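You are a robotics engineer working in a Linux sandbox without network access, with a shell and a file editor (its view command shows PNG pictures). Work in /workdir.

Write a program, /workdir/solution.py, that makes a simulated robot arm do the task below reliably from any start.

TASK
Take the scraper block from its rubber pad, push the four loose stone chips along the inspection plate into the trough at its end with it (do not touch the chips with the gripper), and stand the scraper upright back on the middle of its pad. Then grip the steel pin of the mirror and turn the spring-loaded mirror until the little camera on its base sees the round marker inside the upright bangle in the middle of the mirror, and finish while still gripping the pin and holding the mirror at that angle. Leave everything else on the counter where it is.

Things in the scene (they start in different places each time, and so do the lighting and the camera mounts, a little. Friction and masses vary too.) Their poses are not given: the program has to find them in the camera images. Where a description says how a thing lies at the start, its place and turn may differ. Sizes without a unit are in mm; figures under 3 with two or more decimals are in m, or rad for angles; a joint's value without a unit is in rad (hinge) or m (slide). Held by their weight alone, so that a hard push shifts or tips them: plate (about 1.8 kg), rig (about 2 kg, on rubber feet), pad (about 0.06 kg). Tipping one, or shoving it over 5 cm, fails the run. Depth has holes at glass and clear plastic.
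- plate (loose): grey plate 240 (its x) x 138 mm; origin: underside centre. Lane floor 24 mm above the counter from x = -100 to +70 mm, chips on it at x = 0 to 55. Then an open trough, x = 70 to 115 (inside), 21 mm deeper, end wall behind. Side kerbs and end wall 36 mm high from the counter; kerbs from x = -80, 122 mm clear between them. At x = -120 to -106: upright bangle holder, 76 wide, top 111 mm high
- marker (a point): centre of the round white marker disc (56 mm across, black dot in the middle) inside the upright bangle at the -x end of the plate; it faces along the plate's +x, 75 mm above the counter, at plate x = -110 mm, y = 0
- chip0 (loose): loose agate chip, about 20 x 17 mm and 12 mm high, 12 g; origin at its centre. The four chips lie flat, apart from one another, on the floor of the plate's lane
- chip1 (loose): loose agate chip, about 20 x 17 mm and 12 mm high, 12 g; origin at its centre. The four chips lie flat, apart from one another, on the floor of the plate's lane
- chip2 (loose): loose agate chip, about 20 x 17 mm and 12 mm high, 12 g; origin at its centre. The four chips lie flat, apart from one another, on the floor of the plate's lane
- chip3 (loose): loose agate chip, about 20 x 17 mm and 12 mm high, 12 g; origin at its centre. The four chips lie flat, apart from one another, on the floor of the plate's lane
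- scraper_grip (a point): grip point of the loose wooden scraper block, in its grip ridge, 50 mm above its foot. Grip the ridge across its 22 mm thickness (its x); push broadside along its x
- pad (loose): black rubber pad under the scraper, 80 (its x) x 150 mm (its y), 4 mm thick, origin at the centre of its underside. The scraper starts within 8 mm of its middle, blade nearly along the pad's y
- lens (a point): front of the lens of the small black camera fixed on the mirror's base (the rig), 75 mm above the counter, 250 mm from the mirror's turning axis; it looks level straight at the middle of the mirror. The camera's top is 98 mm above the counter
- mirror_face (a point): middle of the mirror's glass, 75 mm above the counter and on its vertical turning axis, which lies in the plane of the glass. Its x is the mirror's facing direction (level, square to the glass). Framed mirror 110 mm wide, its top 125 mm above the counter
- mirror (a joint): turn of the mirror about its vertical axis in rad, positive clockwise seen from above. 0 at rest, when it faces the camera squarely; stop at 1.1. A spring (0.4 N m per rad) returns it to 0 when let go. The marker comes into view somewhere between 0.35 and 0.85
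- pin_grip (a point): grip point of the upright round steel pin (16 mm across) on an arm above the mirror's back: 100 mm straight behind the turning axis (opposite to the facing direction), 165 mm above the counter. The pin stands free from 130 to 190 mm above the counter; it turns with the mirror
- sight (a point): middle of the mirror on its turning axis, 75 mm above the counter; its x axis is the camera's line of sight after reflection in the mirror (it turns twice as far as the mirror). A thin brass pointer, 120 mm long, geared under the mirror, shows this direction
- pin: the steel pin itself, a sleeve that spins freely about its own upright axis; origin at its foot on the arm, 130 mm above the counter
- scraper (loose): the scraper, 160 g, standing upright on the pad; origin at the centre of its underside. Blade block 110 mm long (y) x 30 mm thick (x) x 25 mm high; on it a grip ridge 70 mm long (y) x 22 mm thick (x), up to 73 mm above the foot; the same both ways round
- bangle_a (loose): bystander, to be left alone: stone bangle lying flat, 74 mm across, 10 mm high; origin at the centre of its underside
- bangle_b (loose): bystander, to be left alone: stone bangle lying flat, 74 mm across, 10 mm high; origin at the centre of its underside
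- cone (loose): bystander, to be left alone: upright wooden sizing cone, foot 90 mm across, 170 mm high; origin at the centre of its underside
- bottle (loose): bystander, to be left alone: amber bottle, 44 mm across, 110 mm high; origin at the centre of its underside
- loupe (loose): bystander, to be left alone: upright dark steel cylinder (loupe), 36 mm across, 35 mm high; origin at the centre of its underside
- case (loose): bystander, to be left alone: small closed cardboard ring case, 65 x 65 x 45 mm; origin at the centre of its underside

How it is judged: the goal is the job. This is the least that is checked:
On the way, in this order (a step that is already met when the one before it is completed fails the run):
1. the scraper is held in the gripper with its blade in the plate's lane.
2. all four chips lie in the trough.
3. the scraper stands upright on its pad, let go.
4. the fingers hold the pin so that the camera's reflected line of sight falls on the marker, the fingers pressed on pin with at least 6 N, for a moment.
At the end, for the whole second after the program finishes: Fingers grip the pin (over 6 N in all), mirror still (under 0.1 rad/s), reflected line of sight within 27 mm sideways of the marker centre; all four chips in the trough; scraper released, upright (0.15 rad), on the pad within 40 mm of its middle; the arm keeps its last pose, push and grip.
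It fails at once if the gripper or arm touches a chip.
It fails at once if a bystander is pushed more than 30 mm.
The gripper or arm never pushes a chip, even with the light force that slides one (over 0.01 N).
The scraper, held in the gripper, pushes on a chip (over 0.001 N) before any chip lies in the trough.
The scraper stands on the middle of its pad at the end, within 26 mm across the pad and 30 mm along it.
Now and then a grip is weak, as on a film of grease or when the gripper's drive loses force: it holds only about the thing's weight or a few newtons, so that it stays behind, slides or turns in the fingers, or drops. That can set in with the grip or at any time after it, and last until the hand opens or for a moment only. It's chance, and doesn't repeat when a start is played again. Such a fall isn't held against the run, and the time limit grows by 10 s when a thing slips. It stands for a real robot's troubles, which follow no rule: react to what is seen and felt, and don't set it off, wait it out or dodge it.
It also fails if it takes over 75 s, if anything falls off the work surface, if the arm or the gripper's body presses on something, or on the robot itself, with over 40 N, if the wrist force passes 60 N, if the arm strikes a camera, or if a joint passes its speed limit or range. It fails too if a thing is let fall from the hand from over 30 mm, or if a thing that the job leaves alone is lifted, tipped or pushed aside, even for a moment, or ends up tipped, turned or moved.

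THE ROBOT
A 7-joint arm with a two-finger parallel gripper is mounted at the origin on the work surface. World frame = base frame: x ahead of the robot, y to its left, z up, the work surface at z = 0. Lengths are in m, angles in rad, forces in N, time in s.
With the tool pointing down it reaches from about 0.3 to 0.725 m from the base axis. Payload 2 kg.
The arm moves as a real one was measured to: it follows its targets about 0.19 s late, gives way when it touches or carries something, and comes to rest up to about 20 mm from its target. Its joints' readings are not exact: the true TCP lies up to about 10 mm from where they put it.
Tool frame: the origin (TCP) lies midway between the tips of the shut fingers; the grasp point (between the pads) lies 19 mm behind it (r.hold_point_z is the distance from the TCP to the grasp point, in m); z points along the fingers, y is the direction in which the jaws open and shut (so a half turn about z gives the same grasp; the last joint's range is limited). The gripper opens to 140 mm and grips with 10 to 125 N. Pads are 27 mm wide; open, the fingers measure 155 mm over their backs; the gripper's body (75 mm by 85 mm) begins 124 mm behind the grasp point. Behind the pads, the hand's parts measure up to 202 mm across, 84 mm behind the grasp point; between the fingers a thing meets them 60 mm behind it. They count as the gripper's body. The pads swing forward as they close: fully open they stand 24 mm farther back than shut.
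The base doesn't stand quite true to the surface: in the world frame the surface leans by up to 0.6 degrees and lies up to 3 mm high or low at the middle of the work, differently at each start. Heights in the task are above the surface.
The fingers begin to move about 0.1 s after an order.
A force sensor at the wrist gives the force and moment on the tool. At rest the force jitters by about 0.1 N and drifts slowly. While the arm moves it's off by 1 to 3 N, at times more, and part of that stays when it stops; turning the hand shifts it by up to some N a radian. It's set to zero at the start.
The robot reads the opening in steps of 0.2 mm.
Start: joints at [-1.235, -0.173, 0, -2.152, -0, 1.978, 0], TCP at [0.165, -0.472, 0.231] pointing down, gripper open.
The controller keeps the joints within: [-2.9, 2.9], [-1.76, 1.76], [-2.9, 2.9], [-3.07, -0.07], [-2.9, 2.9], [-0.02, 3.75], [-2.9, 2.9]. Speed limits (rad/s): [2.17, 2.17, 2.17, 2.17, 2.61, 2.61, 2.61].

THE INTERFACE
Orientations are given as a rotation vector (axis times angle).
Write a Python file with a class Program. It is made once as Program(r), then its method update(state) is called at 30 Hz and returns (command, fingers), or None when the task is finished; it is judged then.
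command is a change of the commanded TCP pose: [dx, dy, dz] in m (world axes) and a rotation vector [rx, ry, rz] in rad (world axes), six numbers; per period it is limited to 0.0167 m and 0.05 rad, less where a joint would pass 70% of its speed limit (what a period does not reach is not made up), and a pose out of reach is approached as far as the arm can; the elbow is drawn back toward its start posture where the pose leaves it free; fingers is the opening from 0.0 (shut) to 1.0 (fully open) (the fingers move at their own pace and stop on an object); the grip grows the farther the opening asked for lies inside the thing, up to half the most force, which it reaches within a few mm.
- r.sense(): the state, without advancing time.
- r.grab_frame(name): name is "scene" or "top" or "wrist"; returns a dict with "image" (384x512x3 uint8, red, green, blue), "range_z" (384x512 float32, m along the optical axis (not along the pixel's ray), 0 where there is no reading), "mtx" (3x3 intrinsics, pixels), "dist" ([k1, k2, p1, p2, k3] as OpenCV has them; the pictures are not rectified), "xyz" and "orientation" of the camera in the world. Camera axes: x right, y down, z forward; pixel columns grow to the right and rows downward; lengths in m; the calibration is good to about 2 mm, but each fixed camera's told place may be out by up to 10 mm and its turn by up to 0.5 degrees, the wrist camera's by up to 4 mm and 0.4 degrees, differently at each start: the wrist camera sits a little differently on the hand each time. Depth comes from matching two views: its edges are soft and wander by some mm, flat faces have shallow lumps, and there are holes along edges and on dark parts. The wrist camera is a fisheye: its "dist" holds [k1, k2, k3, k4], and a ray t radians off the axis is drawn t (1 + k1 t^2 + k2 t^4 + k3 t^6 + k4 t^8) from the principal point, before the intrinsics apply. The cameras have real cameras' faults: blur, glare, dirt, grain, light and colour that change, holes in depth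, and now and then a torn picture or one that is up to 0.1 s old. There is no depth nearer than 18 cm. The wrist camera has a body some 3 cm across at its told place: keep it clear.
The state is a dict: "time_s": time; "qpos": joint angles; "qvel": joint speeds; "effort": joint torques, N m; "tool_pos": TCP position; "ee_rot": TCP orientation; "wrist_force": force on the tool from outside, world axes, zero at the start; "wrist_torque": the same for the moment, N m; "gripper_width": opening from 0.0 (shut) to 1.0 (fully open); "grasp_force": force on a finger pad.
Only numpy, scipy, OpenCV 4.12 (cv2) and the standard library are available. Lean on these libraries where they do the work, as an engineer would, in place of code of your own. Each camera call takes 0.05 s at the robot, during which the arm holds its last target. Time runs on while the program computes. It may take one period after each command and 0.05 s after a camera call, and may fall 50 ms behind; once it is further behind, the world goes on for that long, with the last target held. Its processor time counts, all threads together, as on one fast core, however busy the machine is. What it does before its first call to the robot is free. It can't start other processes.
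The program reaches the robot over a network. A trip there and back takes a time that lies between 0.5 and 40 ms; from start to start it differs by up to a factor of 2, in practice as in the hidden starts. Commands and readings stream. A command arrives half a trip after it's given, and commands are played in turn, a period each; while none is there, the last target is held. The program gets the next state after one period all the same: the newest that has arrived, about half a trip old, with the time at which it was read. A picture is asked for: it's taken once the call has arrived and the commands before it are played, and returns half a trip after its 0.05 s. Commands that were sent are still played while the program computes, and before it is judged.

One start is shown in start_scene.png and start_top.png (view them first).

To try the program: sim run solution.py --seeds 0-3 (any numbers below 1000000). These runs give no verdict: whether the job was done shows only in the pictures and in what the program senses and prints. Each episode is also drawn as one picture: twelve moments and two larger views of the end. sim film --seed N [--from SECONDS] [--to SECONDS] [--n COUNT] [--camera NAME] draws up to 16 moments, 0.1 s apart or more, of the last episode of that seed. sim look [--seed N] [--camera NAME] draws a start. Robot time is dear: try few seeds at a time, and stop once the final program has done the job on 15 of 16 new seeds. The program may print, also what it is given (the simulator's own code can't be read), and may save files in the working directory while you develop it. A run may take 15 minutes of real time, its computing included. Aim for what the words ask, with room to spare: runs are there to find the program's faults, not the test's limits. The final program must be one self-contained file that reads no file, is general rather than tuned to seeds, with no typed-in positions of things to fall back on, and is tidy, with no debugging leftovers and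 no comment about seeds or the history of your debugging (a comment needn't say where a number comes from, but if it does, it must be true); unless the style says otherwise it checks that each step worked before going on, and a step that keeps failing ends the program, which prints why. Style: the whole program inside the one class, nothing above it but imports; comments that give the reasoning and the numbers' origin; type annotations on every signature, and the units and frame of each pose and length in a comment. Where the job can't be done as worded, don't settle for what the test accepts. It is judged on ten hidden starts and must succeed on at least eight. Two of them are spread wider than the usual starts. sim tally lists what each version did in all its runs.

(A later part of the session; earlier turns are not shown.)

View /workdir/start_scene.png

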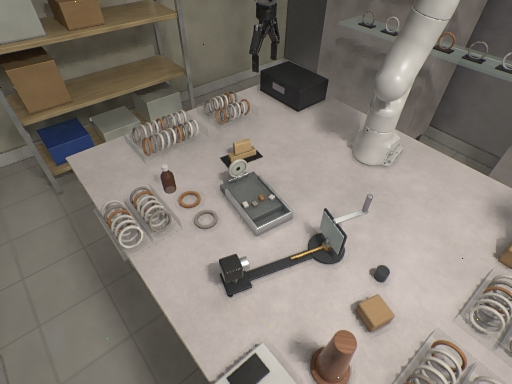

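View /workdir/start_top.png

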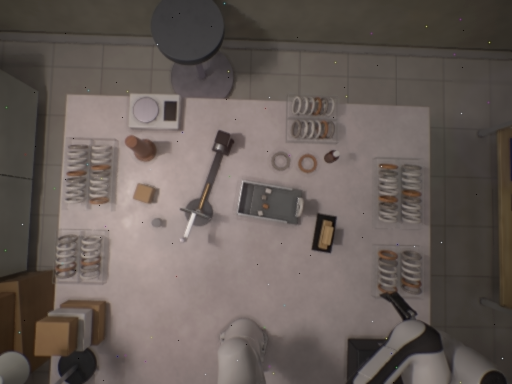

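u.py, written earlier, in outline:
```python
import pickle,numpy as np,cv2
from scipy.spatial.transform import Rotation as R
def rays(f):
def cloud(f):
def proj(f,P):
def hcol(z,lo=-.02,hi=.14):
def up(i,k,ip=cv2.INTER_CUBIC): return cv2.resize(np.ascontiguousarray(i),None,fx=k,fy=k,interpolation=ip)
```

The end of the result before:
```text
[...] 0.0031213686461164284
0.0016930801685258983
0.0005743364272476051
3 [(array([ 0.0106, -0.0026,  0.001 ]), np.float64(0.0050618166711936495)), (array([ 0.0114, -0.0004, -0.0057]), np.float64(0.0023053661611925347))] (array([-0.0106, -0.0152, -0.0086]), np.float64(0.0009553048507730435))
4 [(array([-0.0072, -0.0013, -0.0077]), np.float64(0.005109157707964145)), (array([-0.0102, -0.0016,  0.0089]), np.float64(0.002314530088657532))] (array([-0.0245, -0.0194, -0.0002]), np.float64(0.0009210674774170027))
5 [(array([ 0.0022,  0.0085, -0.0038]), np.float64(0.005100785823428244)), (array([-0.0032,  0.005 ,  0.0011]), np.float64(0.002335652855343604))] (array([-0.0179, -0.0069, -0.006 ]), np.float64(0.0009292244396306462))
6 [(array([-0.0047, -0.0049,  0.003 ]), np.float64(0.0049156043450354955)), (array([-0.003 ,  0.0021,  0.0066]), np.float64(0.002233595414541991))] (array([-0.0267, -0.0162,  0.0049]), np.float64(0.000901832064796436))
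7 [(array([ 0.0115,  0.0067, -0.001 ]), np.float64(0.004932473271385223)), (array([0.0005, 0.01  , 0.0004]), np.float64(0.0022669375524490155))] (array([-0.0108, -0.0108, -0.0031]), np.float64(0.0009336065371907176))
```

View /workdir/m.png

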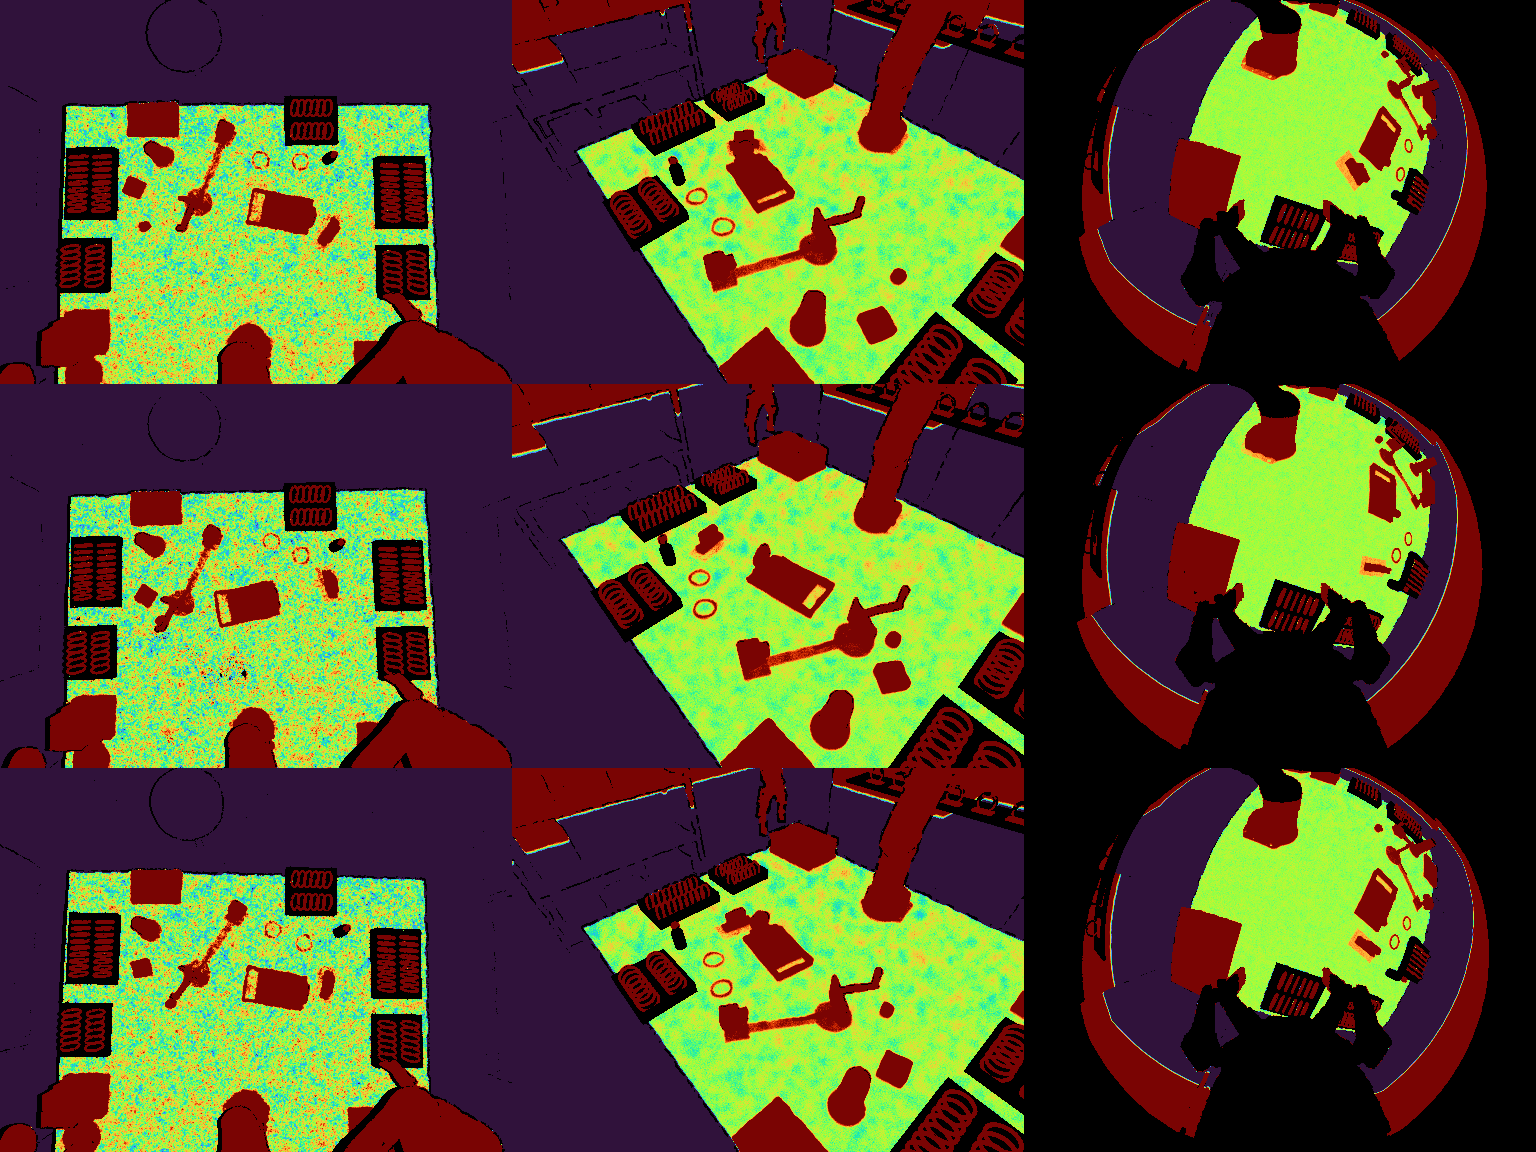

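```bash
cd /workdir; cat > p1.py <<'E'
import pickle, numpy as np, cv2
from scipy.spatial.transform import Rotation as R
def down(y): return R.from_euler('z',y)*R.from_euler('x',np.pi)
class Program:
    def __init__(s,r): s.r=r; s.g=None; s.log=[]; s.fr=[]; s.f=1.
    def update(s,st):
        s.st=st
        if s.g is None: s.p=st['tool_pos'].copy(); s.R=R.from_rotvec(st['ee_rot']); s.g=s.run()
        s.log.append((dict(st),s.p.copy(),s.R.as_rotvec()))
        c=next(s.g,None)
        if c is None: pickle.dump((s.log,s.fr),open('/workdir/data/p1.pkl','wb')); return None
        return c,s.f
    def go(s,p,y,T,w=1.):
        p0=s.p.copy();dr=(down(y)*s.R.inv()).as_rotvec();n=int(T*30);a0=0
        for i in range(1,n+1):
            u=i/n;a=u**3*(10-15*u+6*u*u);d=(np.array(p)-p0)*(a-a0);s.p+=d;s.R=R.from_rotvec(dr*(a-a0))*s.R
            yield np.r_[d,dr*(a-a0)];a0=a
        for i in range(int(w*30)): yield np.zeros(6)
    def snap(s): s.fr.append((s.st,[s.r.grab_frame('wrist') for _ in range(2)],s.r.grab_frame('scene')))
    def run(s):
        f=s.r.grab_frame('top')
        def at(u,v,z):
            d=R.from_rotvec(f['orientation']).apply(np.r_[cv2.undistortPoints(np.array([[[u,v]]],float),f['mtx'],f['dist']).ravel(),1]);return (f['xyz']+d*(z-f['xyz'][2])/d[2])[:2]
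        sc,pl,pin=at(328,200,.07),at(247,218,.03),at(160,245,.19);print(sc,pl,pin)
        yield from s.go([*sc,.15],.25,1.8); s.snap()
        yield from s.go([*sc,.10],.25,.7); s.snap()
        yield from s.go([*sc,.16],.25,.5,0)
        yield from s.go([*pl,.14],.2,1.5); s.snap()
        s.f=.157
        for d in ([.003,0],[.006,0],[.006,.003],[.006,.006],[0,0]): yield from s.go([*(pl+d),.14],.2,.1,.7)
        s.snap(); s.f=0
        yield from s.go([*pl,.24],.2,.7,.7); s.snap(); s.f=.5
        yield from s.go([*pin,.24],-.4,1.5); s.snap()
        yield from s.go([*pin,.24],1.15,2); s.snap()
        yield from s.go([*pin,.22],2.7,2); s.snap()
E
sim run p1.py --seeds 1; python3 -c "
from u import *
log,fr=pickle.load(open('data/p1.pkl','rb'))
for st,p,r in log[::6]: print('%.2f'%st['time_s'],p,np.round((st['tool_pos']-p)*1e3,1),np.round((R.from_rotvec(st['ee_rot'])*R.from_rotvec(r).inv()).as_rotvec()*1e3),st['wrist_force'].round(1),round(st['gripper_width'],3),round(st['grasp_force'],1))
o=[]
for st,w,s in fr:
  P=cloud(w[0]);x,y=st['tool_pos'][:2];b=(x-.2,x+.2,y-.2,y+.2);c,sg=plane(P,b);print(st['tool_pos'],c,sg)
  z=P[...,2]-(P[...,:2]-[x,y])@c[:2]-c[2];sl=np.s_[110:280,160:352]
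  o.append(np.hstack([up(w[0]['image'][sl][...,::-1],4),up(hcol(z,-.005,.15)[sl],4,0)]))
cv2.imwrite('m.png',np.vstack([o[1],o[2],o[4]]));cv2.imwrite('m2.png',np.vstack(o[5:]))
"
```

View /workdir/m.png

View /workdir/m2.png

```text
seed 1: ran (24.72 s)
  peaks (forces smoothed over 0.04 s; joint_speed as a share of its limit): {'wrist_N': 1.95, 'joint_speed': 0.56}
  printed:
    [ 0.54163496 -0.28564139] [0.47838275 0.02709055] [0.39345384 0.32703758]
seed 1 drawn, picture: /workdir/pics/film_9_1.png
1 run
0.00 [ 0.1638 -0.4693  0.2267] [0. 0. 0.] [0. 0. 0.] [0. 0. 0.] 1.0 0.0
0.27 [ 0.1681 -0.4672  0.2258] [-4.4 -2.1  0.9] [  0.   0. -17.] [-0.  0. -0.] 1.0 0.0
0.47 [ 0.1927 -0.4553  0.2208] [-26.4 -12.7   5.4] [   1.    2. -105.] [-0.9  0.   0.5] 1.0 0.0
0.67 [ 0.2431 -0.4307  0.2106] [-56.6 -25.6  11.6] [   7.   10. -218.] [-1.7 -0.2 -0.9] 1.0 0.0
0.87 [ 0.3137 -0.3964  0.1963] [-79.2 -36.2  17.4] [   4.   18. -308.] [-1.   0.  -0.8] 1.0 0.0
1.07 [ 0.3917 -0.3585  0.1804] [-87.9 -38.7  19.7] [  -3.   17. -349.] [-1.  -0.2  0.6] 1.0 0.0
1.27 [ 0.4623 -0.3242  0.1661] [-84.4 -29.2  16.1] [  -4.   12. -333.] [1.1 2.  0.2] 1.0 0.0
1.47 [ 0.5128 -0.2997  0.1559] [-65.7 -14.2  12.7] [   7.    3. -260.] [ 1.7  2.8 -1.3] 1.0 0.0
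1.67 [ 0.5373 -0.2878  0.1509] [-39.8  -1.7   6.5] [  12.    2. -152.] [-0.   3.1 -0.3] 1.0 0.0
1.87 [ 0.5416 -0.2856  0.15  ] [-15.    6.2  -0.7] [ 15.  -1. -61.] [0.8 2.  1.5] 1.0 0.0
2.07 [ 0.5416 -0.2856  0.15  ] [-5.2  6.7 -3.3] [ 18.  -5. -29.] [ 0.4  1.6 -0.3] 1.0 0.0
2.27 [ 0.5416 -0.2856  0.15  ] [-4.6  3.2 -2.6] [ 14.  -6. -24.] [0.6 1.4 0.1] 1.0 0.0
2.47 [ 0.5416 -0.2856  0.15  ] [-4.6  2.  -2.4] [ 10.  -5. -22.] [ 0.2  1.5 -0.1] 1.0 0.0
2.67 [ 0.5416 -0.2856  0.15  ] [-4.8  1.5 -2.7] [  7.  -3. -21.] [ 0.2  1.7 -0.1] 1.0 0.0
2.87 [ 0.5416 -0.2856  0.15  ] [-5.1  0.7 -2.9] [  4.  -2. -20.] [ 0.1  2.  -0.2] 1.0 0.0
3.31 [ 0.5416 -0.2856  0.1428] [-5.4 -0.2  4.2] [  1.   0. -19.] [ 0.1  1.9 -0.2] 1.0 0.0
3.51 [ 0.5416 -0.2856  0.1184] [-6.5 -0.3 25.5] [  2.   5. -19.] [-0.3  1.8  0.6] 1.0 0.0
3.71 [ 0.5416 -0.2856  0.1012] [-5.4 -0.2 24.1] [  6.   8. -19.] [ 0.5  1.5 -0.1] 1.0 0.0
3.91 [ 0.5416 -0.2856  0.1   ] [-5.6  0.5  2.3] [ 12.  13. -19.] [-0.4  1.4 -1. ] 1.0 0.0
4.11 [ 0.5416 -0.2856  0.1   ] [-5.4 -0.2 -2.6] [ 11.  15. -18.] [0.6 1.6 0.1] 1.0 0.0
4.31 [ 0.5416 -0.2856  0.1   ] [-5.2 -0.8 -2.7] [  8.  15. -17.] [ 0.3  1.4 -0.1] 1.0 0.0
4.51 [ 0.5416 -0.2856  0.1   ] [-5.4 -1.3 -2.8] [  6.  16. -17.] [ 0.2  1.4 -0.3] 1.0 0.0
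4.71 [ 0.5416 -0.2856  0.1   ] [-5.7 -1.9 -2.9] [  4.  17. -16.] [ 0.3  1.1 -0.3] 1.0 0.0
5.15 [ 0.5416 -0.2856  0.1035] [-5.8 -2.1 -6.6] [  2.  18. -15.] [0.2 1.5 0.2] 1.0 0.0
5.35 [ 0.5416 -0.2856  0.141 ] [ -5.1  -2.6 -42.7] [  2.  16. -15.] [-0.2  1.  -1.1] 1.0 0.0
5.55 [ 0.5416 -0.2856  0.16  ] [ -0.7  -5.4 -36.8] [ -5.   5. -16.] [ 1.3  1.  -0.1] 1.0 0.0
5.75 [ 0.5404 -0.2796  0.1596] [  2.3 -12.2  -4.9] [-11.  -6. -16.] [0.5 2.3 1.3] 1.0 0.0
5.95 [ 0.5339 -0.2475  0.1576] [  8.9 -39.4   0.4] [-9. -5. -6.] [-0.3  0.7  0.1] 1.0 0.0
6.15 [ 0.5216 -0.1864  0.1537] [ 17.  -73.8  -2.4] [ 5. 12. 14.] [ 0.8  0.1 -0.4] 1.0 0.0
6.35 [ 0.5061 -0.1098  0.1488] [ 25.4 -90.2  -1. ] [12. 22. 24.] [-0.1  0.2 -0.8] 1.0 0.0
6.55 [ 0.4917 -0.0385  0.1442] [ 27.2 -79.1   1.5] [13. 25. 30.] [0.3 3.  0.9] 1.0 0.0
6.75 [0.482  0.009  0.1412] [ 17.9 -50.5   1.3] [ 7. 26. 30.] [0.8 2.5 0.4] 1.0 0.0
6.95 [0.4786 0.0263 0.1401] [  5.3 -19.8  -0.5] [-1. 25. 24.] [-1.3  3.2  0.3] 1.0 0.0
7.15 [0.4784 0.0271 0.14  ] [-1.8 -4.9 -1.8] [-6. 22. 17.] [-0.2  2.5  0.1] 1.0 0.0
7.35 [0.4784 0.0271 0.14  ] [-2.7 -5.2 -2.4] [-6. 21. 12.] [-0.1  1.   0.1] 1.0 0.0
7.55 [0.4784 0.0271 0.14  ] [-2.6 -6.3 -2.3] [-4. 21.  9.] [0.1 1.2 0. ] 1.0 0.0
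7.75 [0.4784 0.0271 0.14  ] [-2.7 -5.5 -2.2] [-2. 20.  8.] [0.2 1.  0.4] 1.0 0.0
7.95 [0.4784 0.0271 0.14  ] [-2.8 -4.7 -2.1] [ 0. 20.  8.] [0.6 1.2 0.2] 1.0 0.0
8.39 [0.4814 0.0271 0.14  ] [-5.9 -3.9 -2. ] [ 3. 20.  7.] [0.5 1.1 0.3] 1.0 0.0
8.59 [0.4814 0.0271 0.14  ] [-5.3 -3.8 -1.8] [ 4. 18.  6.] [ 0.5  1.3 -0. ] 0.721 0.0
8.79 [0.4814 0.0271 0.14  ] [-5.1 -3.5 -1.7] [ 5. 18.  5.] [0.4 1.5 0.1] 0.364 0.0
8.99 [0.4814 0.0271 0.14  ] [-5.1 -3.  -1.5] [ 7. 18.  5.] [0.2 1.4 0.1] 0.157 0.0
9.19 [0.4844 0.0271 0.14  ] [-8.  -2.6 -1.4] [ 8. 17.  4.] [0.4 1.2 0.3] 0.157 0.0
9.39 [0.4844 0.0271 0.14  ] [-7.5 -2.3 -1.2] [ 9. 16.  3.] [0.2 1.4 0. ] 0.157 0.0
9.59 [0.4844 0.0271 0.14  ] [-7.3 -2.  -1.1] [11. 15.  3.] [0.3 1.4 0.2] 0.157 0.0
9.79 [0.4844 0.0271 0.14  ] [-7.3 -1.7 -1. ] [12. 15.  2.] [0.3 1.3 0.4] 0.157 0.0
9.99 [0.4844 0.0301 0.14  ] [-7.3 -4.4 -0.9] [13. 15.  2.] [-0.   1.3 -0. ] 0.157 0.0
10.19 [0.4844 0.0301 0.14  ] [-7.4 -2.4 -0.9] [13. 15.  2.] [0.6 1.6 0.4] 0.157 0.0
10.39 [0.4844 0.0301 0.14  ] [-7.5 -0.6 -0.8] [14. 15.  2.] [ 0.4  1.3 -0. ] 0.157 0.0
10.59 [0.4844 0.0301 0.14  ] [-7.5 -0.8 -0.8] [15. 15.  2.] [ 0.5  1.3 -0. ] 0.157 0.0
10.79 [0.4844 0.0331 0.14  ] [-7.5 -4.  -0.8] [15. 15.  1.] [0.6 1.2 0.1] 0.157 0.0
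10.99 [0.4844 0.0331 0.14  ] [-7.6 -2.1 -0.7] [15. 15.  1.] [0.7 1.2 0. ] 0.157 0.0
11.19 [0.4844 0.0331 0.14  ] [-7.7 -0.5 -0.7] [14. 15.  2.] [ 0.5  1.5 -0.1] 0.157 0.0
11.39 [0.4844 0.0331 0.14  ] [-7.6 -0.9 -0.7] [14. 15.  1.] [ 0.8  1.3 -0.2] 0.157 0.0
11.59 [0.4784 0.0271 0.14  ] [-1.6  4.9 -0.7] [14. 15.  1.] [ 0.6  1.1 -0.1] 0.157 0.0
11.79 [0.4784 0.0271 0.14  ] [-2.1  1.6 -1.2] [14. 16. -3.] [ 0.6  1.4 -0.2] 0.157 0.0
11.99 [0.4784 0.0271 0.14  ] [-2.6 -1.1 -1.8] [13. 17. -8.] [0.7 0.8 0.1] 0.157 0.0
12.19 [0.4784 0.0271 0.14  ] [-2.7 -0.5 -1.8] [14. 17. -7.] [0.4 1.3 0.1] 0.157 0.0
12.63 [0.4784 0.0271 0.1423] [-2.7 -0.4 -4.1] [14. 17. -6.] [0.4 1.2 0.4] 0.157 0.0
12.83 [0.4784 0.0271 0.1768] [ -2.4  -0.4 -37.8] [14. 16. -6.] [ 0.6  1.2 -0.6] 0.0 0.0
13.03 [0.4784 0.0271 0.2255] [ -0.6  -0.3 -65.2] [13.  9. -5.] [-0.1  1.4 -0.8] 0.0 0.0
13.23 [0.4784 0.0271 0.24  ] [  1.9   0.  -29. ] [14. -2. -3.] [2.1 1.5 1.4] 0.0 0.0
13.43 [0.4784 0.0271 0.24  ] [ 1.6 -0.1 -1.7] [ 14. -15.  -3.] [-0.   1.4  1.4] 0.0 0.0
13.63 [0.4784 0.0271 0.24  ] [ 0.1 -0.2 -1.6] [ 14. -11.  -3.] [ 0.5  1.2 -0.2] 0.0 0.0
13.83 [0.4784 0.0271 0.24  ] [-0.1 -0.3 -1.7] [ 14. -10.  -3.] [ 0.7  1.4 -0.2] 0.0 0.0
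14.28 [0.4782 0.0279 0.24  ] [ 0.1 -1.1 -1.7] [ 14. -10.  -1.] [ 0.5  1.6 -0.2] 0.0 0.0
14.47 [0.4735 0.0445 0.24  ] [  4.6 -16.9  -1.8] [ 14. -10.  32.] [ 0.3  1.5 -0.3] 0.279 0.0
14.68 [0.4606 0.09   0.24  ] [ 15.5 -51.1  -2.1] [13. -6. 92.] [ 1.3 -0.1  0. ] 0.5 0.0
14.88 [0.4412 0.1584 0.24  ] [ 27.7 -78.8  -3.5] [  0.  -1. 151.] [ 1.5 -0.9  1.1] 0.5 0.0
15.07 [0.4204 0.2318 0.24  ] [ 30.1 -81.8  -4.4] [ -7.  -1. 176.] [1.7 0.7 0.9] 0.5 0.0
15.28 [0.4038 0.2905 0.24  ] [ 17.7 -68.8  -5.4] [-16.  -5. 156.] [-0.3  2.8 -0.8] 0.5 0.0
15.47 [0.3951 0.3213 0.24  ] [  4.5 -43.4  -2.4] [-19. -18.  99.] [-0.1  1.3  0.9] 0.5 0.0
15.68 [0.3935 0.327  0.24  ] [ -3.9 -16.   -2.2] [-10. -15.  38.] [-0.4  2.1 -0.1] 0.5 0.0
15.88 [0.3935 0.327  0.24  ] [-4.4 -6.4 -3.9] [-4. -8. 12.] [ 0.1  0.9 -0.2] 0.5 0.0
16.07 [0.3935 0.327  0.24  ] [-2.9 -6.  -4.2] [ 1. -4.  4.] [ 0.2  0.4 -0.1] 0.5 0.0
16.27 [0.3935 0.327  0.24  ] [-3.2 -5.3 -3.8] [ 4. -2.  2.] [0.3 0.9 0. ] 0.5 0.0
16.48 [0.3935 0.327  0.24  ] [-3.7 -4.7 -3.5] [ 6. -2.  2.] [ 0.2  0.6 -0. ] 0.5 0.0
16.68 [0.3935 0.327  0.24  ] [-3.8 -4.7 -3.5] [ 6. -1.  2.] [ 0.2  0.6 -0.1] 0.5 0.0
17.12 [0.3935 0.327  0.24  ] [-4.  -4.6 -3.6] [  6.  -1. -11.] [ 0.3  0.6 -0.1] 0.5 0.0
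17.32 [0.3935 0.327  0.24  ] [-3.9 -4.7 -3.6] [  5.  -2. -84.] [ 0.4  0.6 -0. ] 0.5 0.0
17.52 [0.3935 0.327  0.24  ] [-4.5 -4.1 -3.5] [   3.   -3. -188.] [ 0.9  0.9 -0.2] 0.5 0.0
17.72 [0.3935 0.327  0.24  ] [-4.5 -4.  -3.2] [   4.   -2. -279.] [ 1.   1.9 -0.3] 0.5 0.0
17.92 [0.3935 0.327  0.24  ] [-4.3 -4.2 -2.9] [   6.   -1. -337.] [ 1.   1.5 -0.2] 0.5 0.0
18.12 [0.3935 0.327  0.24  ] [-4.3 -4.1 -2.6] [   9.    1. -348.] [1.1 1.2 0.3] 0.5 0.0
18.32 [0.3935 0.327  0.24  ] [-4.3 -4.1 -2.5] [  11.    3. -309.] [ 0.7  2.1 -0.4] 0.5 0.0
18.52 [0.3935 0.327  0.24  ] [-4.4 -4.1 -2.5] [  13.    5. -230.] [-0.2  2.   0.6] 0.5 0.0
18.72 [0.3935 0.327  0.24  ] [-4.4 -4.  -2.5] [  14.    5. -135.] [-0.1  1.1 -0.1] 0.5 0.0
18.92 [0.3935 0.327  0.24  ] [-4.5 -4.  -2.6] [ 15.   6. -58.] [-0.3  1.4  0.1] 0.5 0.0
19.12 [0.3935 0.327  0.24  ] [-4.5 -3.9 -2.6] [ 15.   5. -31.] [-0.4  1.4 -0.2] 0.5 0.0
19.32 [0.3935 0.327  0.24  ] [-4.6 -3.9 -2.6] [ 15.   5. -26.] [-0.   1.5 -0. ] 0.5 0.0
19.52 [0.3935 0.327  0.24  ] [-4.6 -3.9 -2.6] [ 15.   5. -25.] [-0.2  1.4  0. ] 0.5 0.0
19.72 [0.3935 0.327  0.24  ] [-4.6 -3.9 -2.6] [ 15.   5. -24.] [-0.3  1.6  0. ] 0.5 0.0
19.92 [0.3935 0.327  0.24  ] [-4.6 -3.9 -2.6] [ 15.   5. -24.] [-0.2  1.4  0.1] 0.5 0.0
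20.36 [0.3935 0.327  0.2398] [-4.6 -3.9 -2.5] [ 15.   5. -37.] [-0.5  1.5 -0.1] 0.5 0.0
20.56 [0.3935 0.327  0.2388] [-4.6 -3.9 -1.6] [ 14.   6. -99.] [-0.3  1.3 -0. ] 0.5 0.0
20.76 [0.3935 0.327  0.2367] [-4.7 -3.9 -0. ] [  14.    8. -191.] [-0.7  1.4  0. ] 0.5 0.0
20.96 [0.3935 0.327  0.2337] [-4.9 -4.2  1.6] [  12.   11. -280.] [-0.7  1.8 -0.2] 0.5 0.0
21.16 [0.3935 0.327  0.23  ] [-5.2 -4.5  2.9] [   9.   16. -337.] [-0.2  2.2 -0.5] 0.5 0.0
21.36 [0.3935 0.327  0.2263] [-5.7 -4.9  3.5] [   6.   21. -348.] [-1.   1.4 -0.2] 0.5 0.0
21.56 [0.3935 0.327  0.2233] [-6.2 -5.3  3.4] [   2.   26. -309.] [-1.4  0.9  0.2] 0.5 0.0
21.76 [0.3935 0.327  0.2212] [-6.7 -5.7  2.7] [  -1.   30. -230.] [-1.   1.2  0.5] 0.5 0.0
21.96 [0.3935 0.327  0.2202] [-7.  -5.9  1.8] [  -2.   33. -135.] [-1.5  1.2 -0.3] 0.5 0.0
22.16 [0.3935 0.327  0.22  ] [-7.  -5.8  1. ] [ -2.  34. -58.] [-1.1  1.2  0. ] 0.5 0.0
22.36 [0.3935 0.327  0.22  ] [-7.  -5.8  0.8] [ -1.  34. -31.] [-1.3  0.9  0.4] 0.5 0.0
22.56 [0.3935 0.327  0.22  ] [-7.  -5.8  0.8] [ -1.  34. -26.] [-1.1  0.9  0.5] 0.5 0.0
22.76 [0.3935 0.327  0.22  ] [-6.9 -5.8  0.8] [ -1.  34. -25.] [-1.3  0.9  0.4] 0.5 0.0
22.96 [0.3935 0.327  0.22  ] [-6.9 -5.8  0.8] [ -1.  34. -25.] [-1.4  1.2  0.5] 0.5 0.0
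23.16 [0.3935 0.327  0.22  ] [-6.9 -5.8  0.8] [ -1.  34. -25.] [-1.2  1.   0.5] 0.5 0.0
[ 0.5365 -0.285   0.1471] [-0.0079 -0.0251  0.0021] 0.000925289164400154
[ 0.5358 -0.2877  0.097 ] [-0.0071 -0.0247  0.0022] 0.0008741062011843291
[0.4756 0.0226 0.1379] [ 0.0233 -0.0348  0.0078] 0.008196821322611092
[0.4757 0.0267 0.1382] [ 0.0035 -0.0203  0.0023] 0.0012671434126787218
[0.4782 0.0268 0.2383] [ 0.0038 -0.0223  0.0024] 0.0014799144111876349
[0.3896 0.3224 0.2365] [ 0.0123 -0.0145  0.0028] 0.0009545888835296412
[0.3889 0.3231 0.2374] [ 0.0144 -0.0115  0.0028] 0.0009616635321313404
[0.3865 0.3213 0.2208] [ 0.0117 -0.0096  0.0028] 0.0010486600928194733
```

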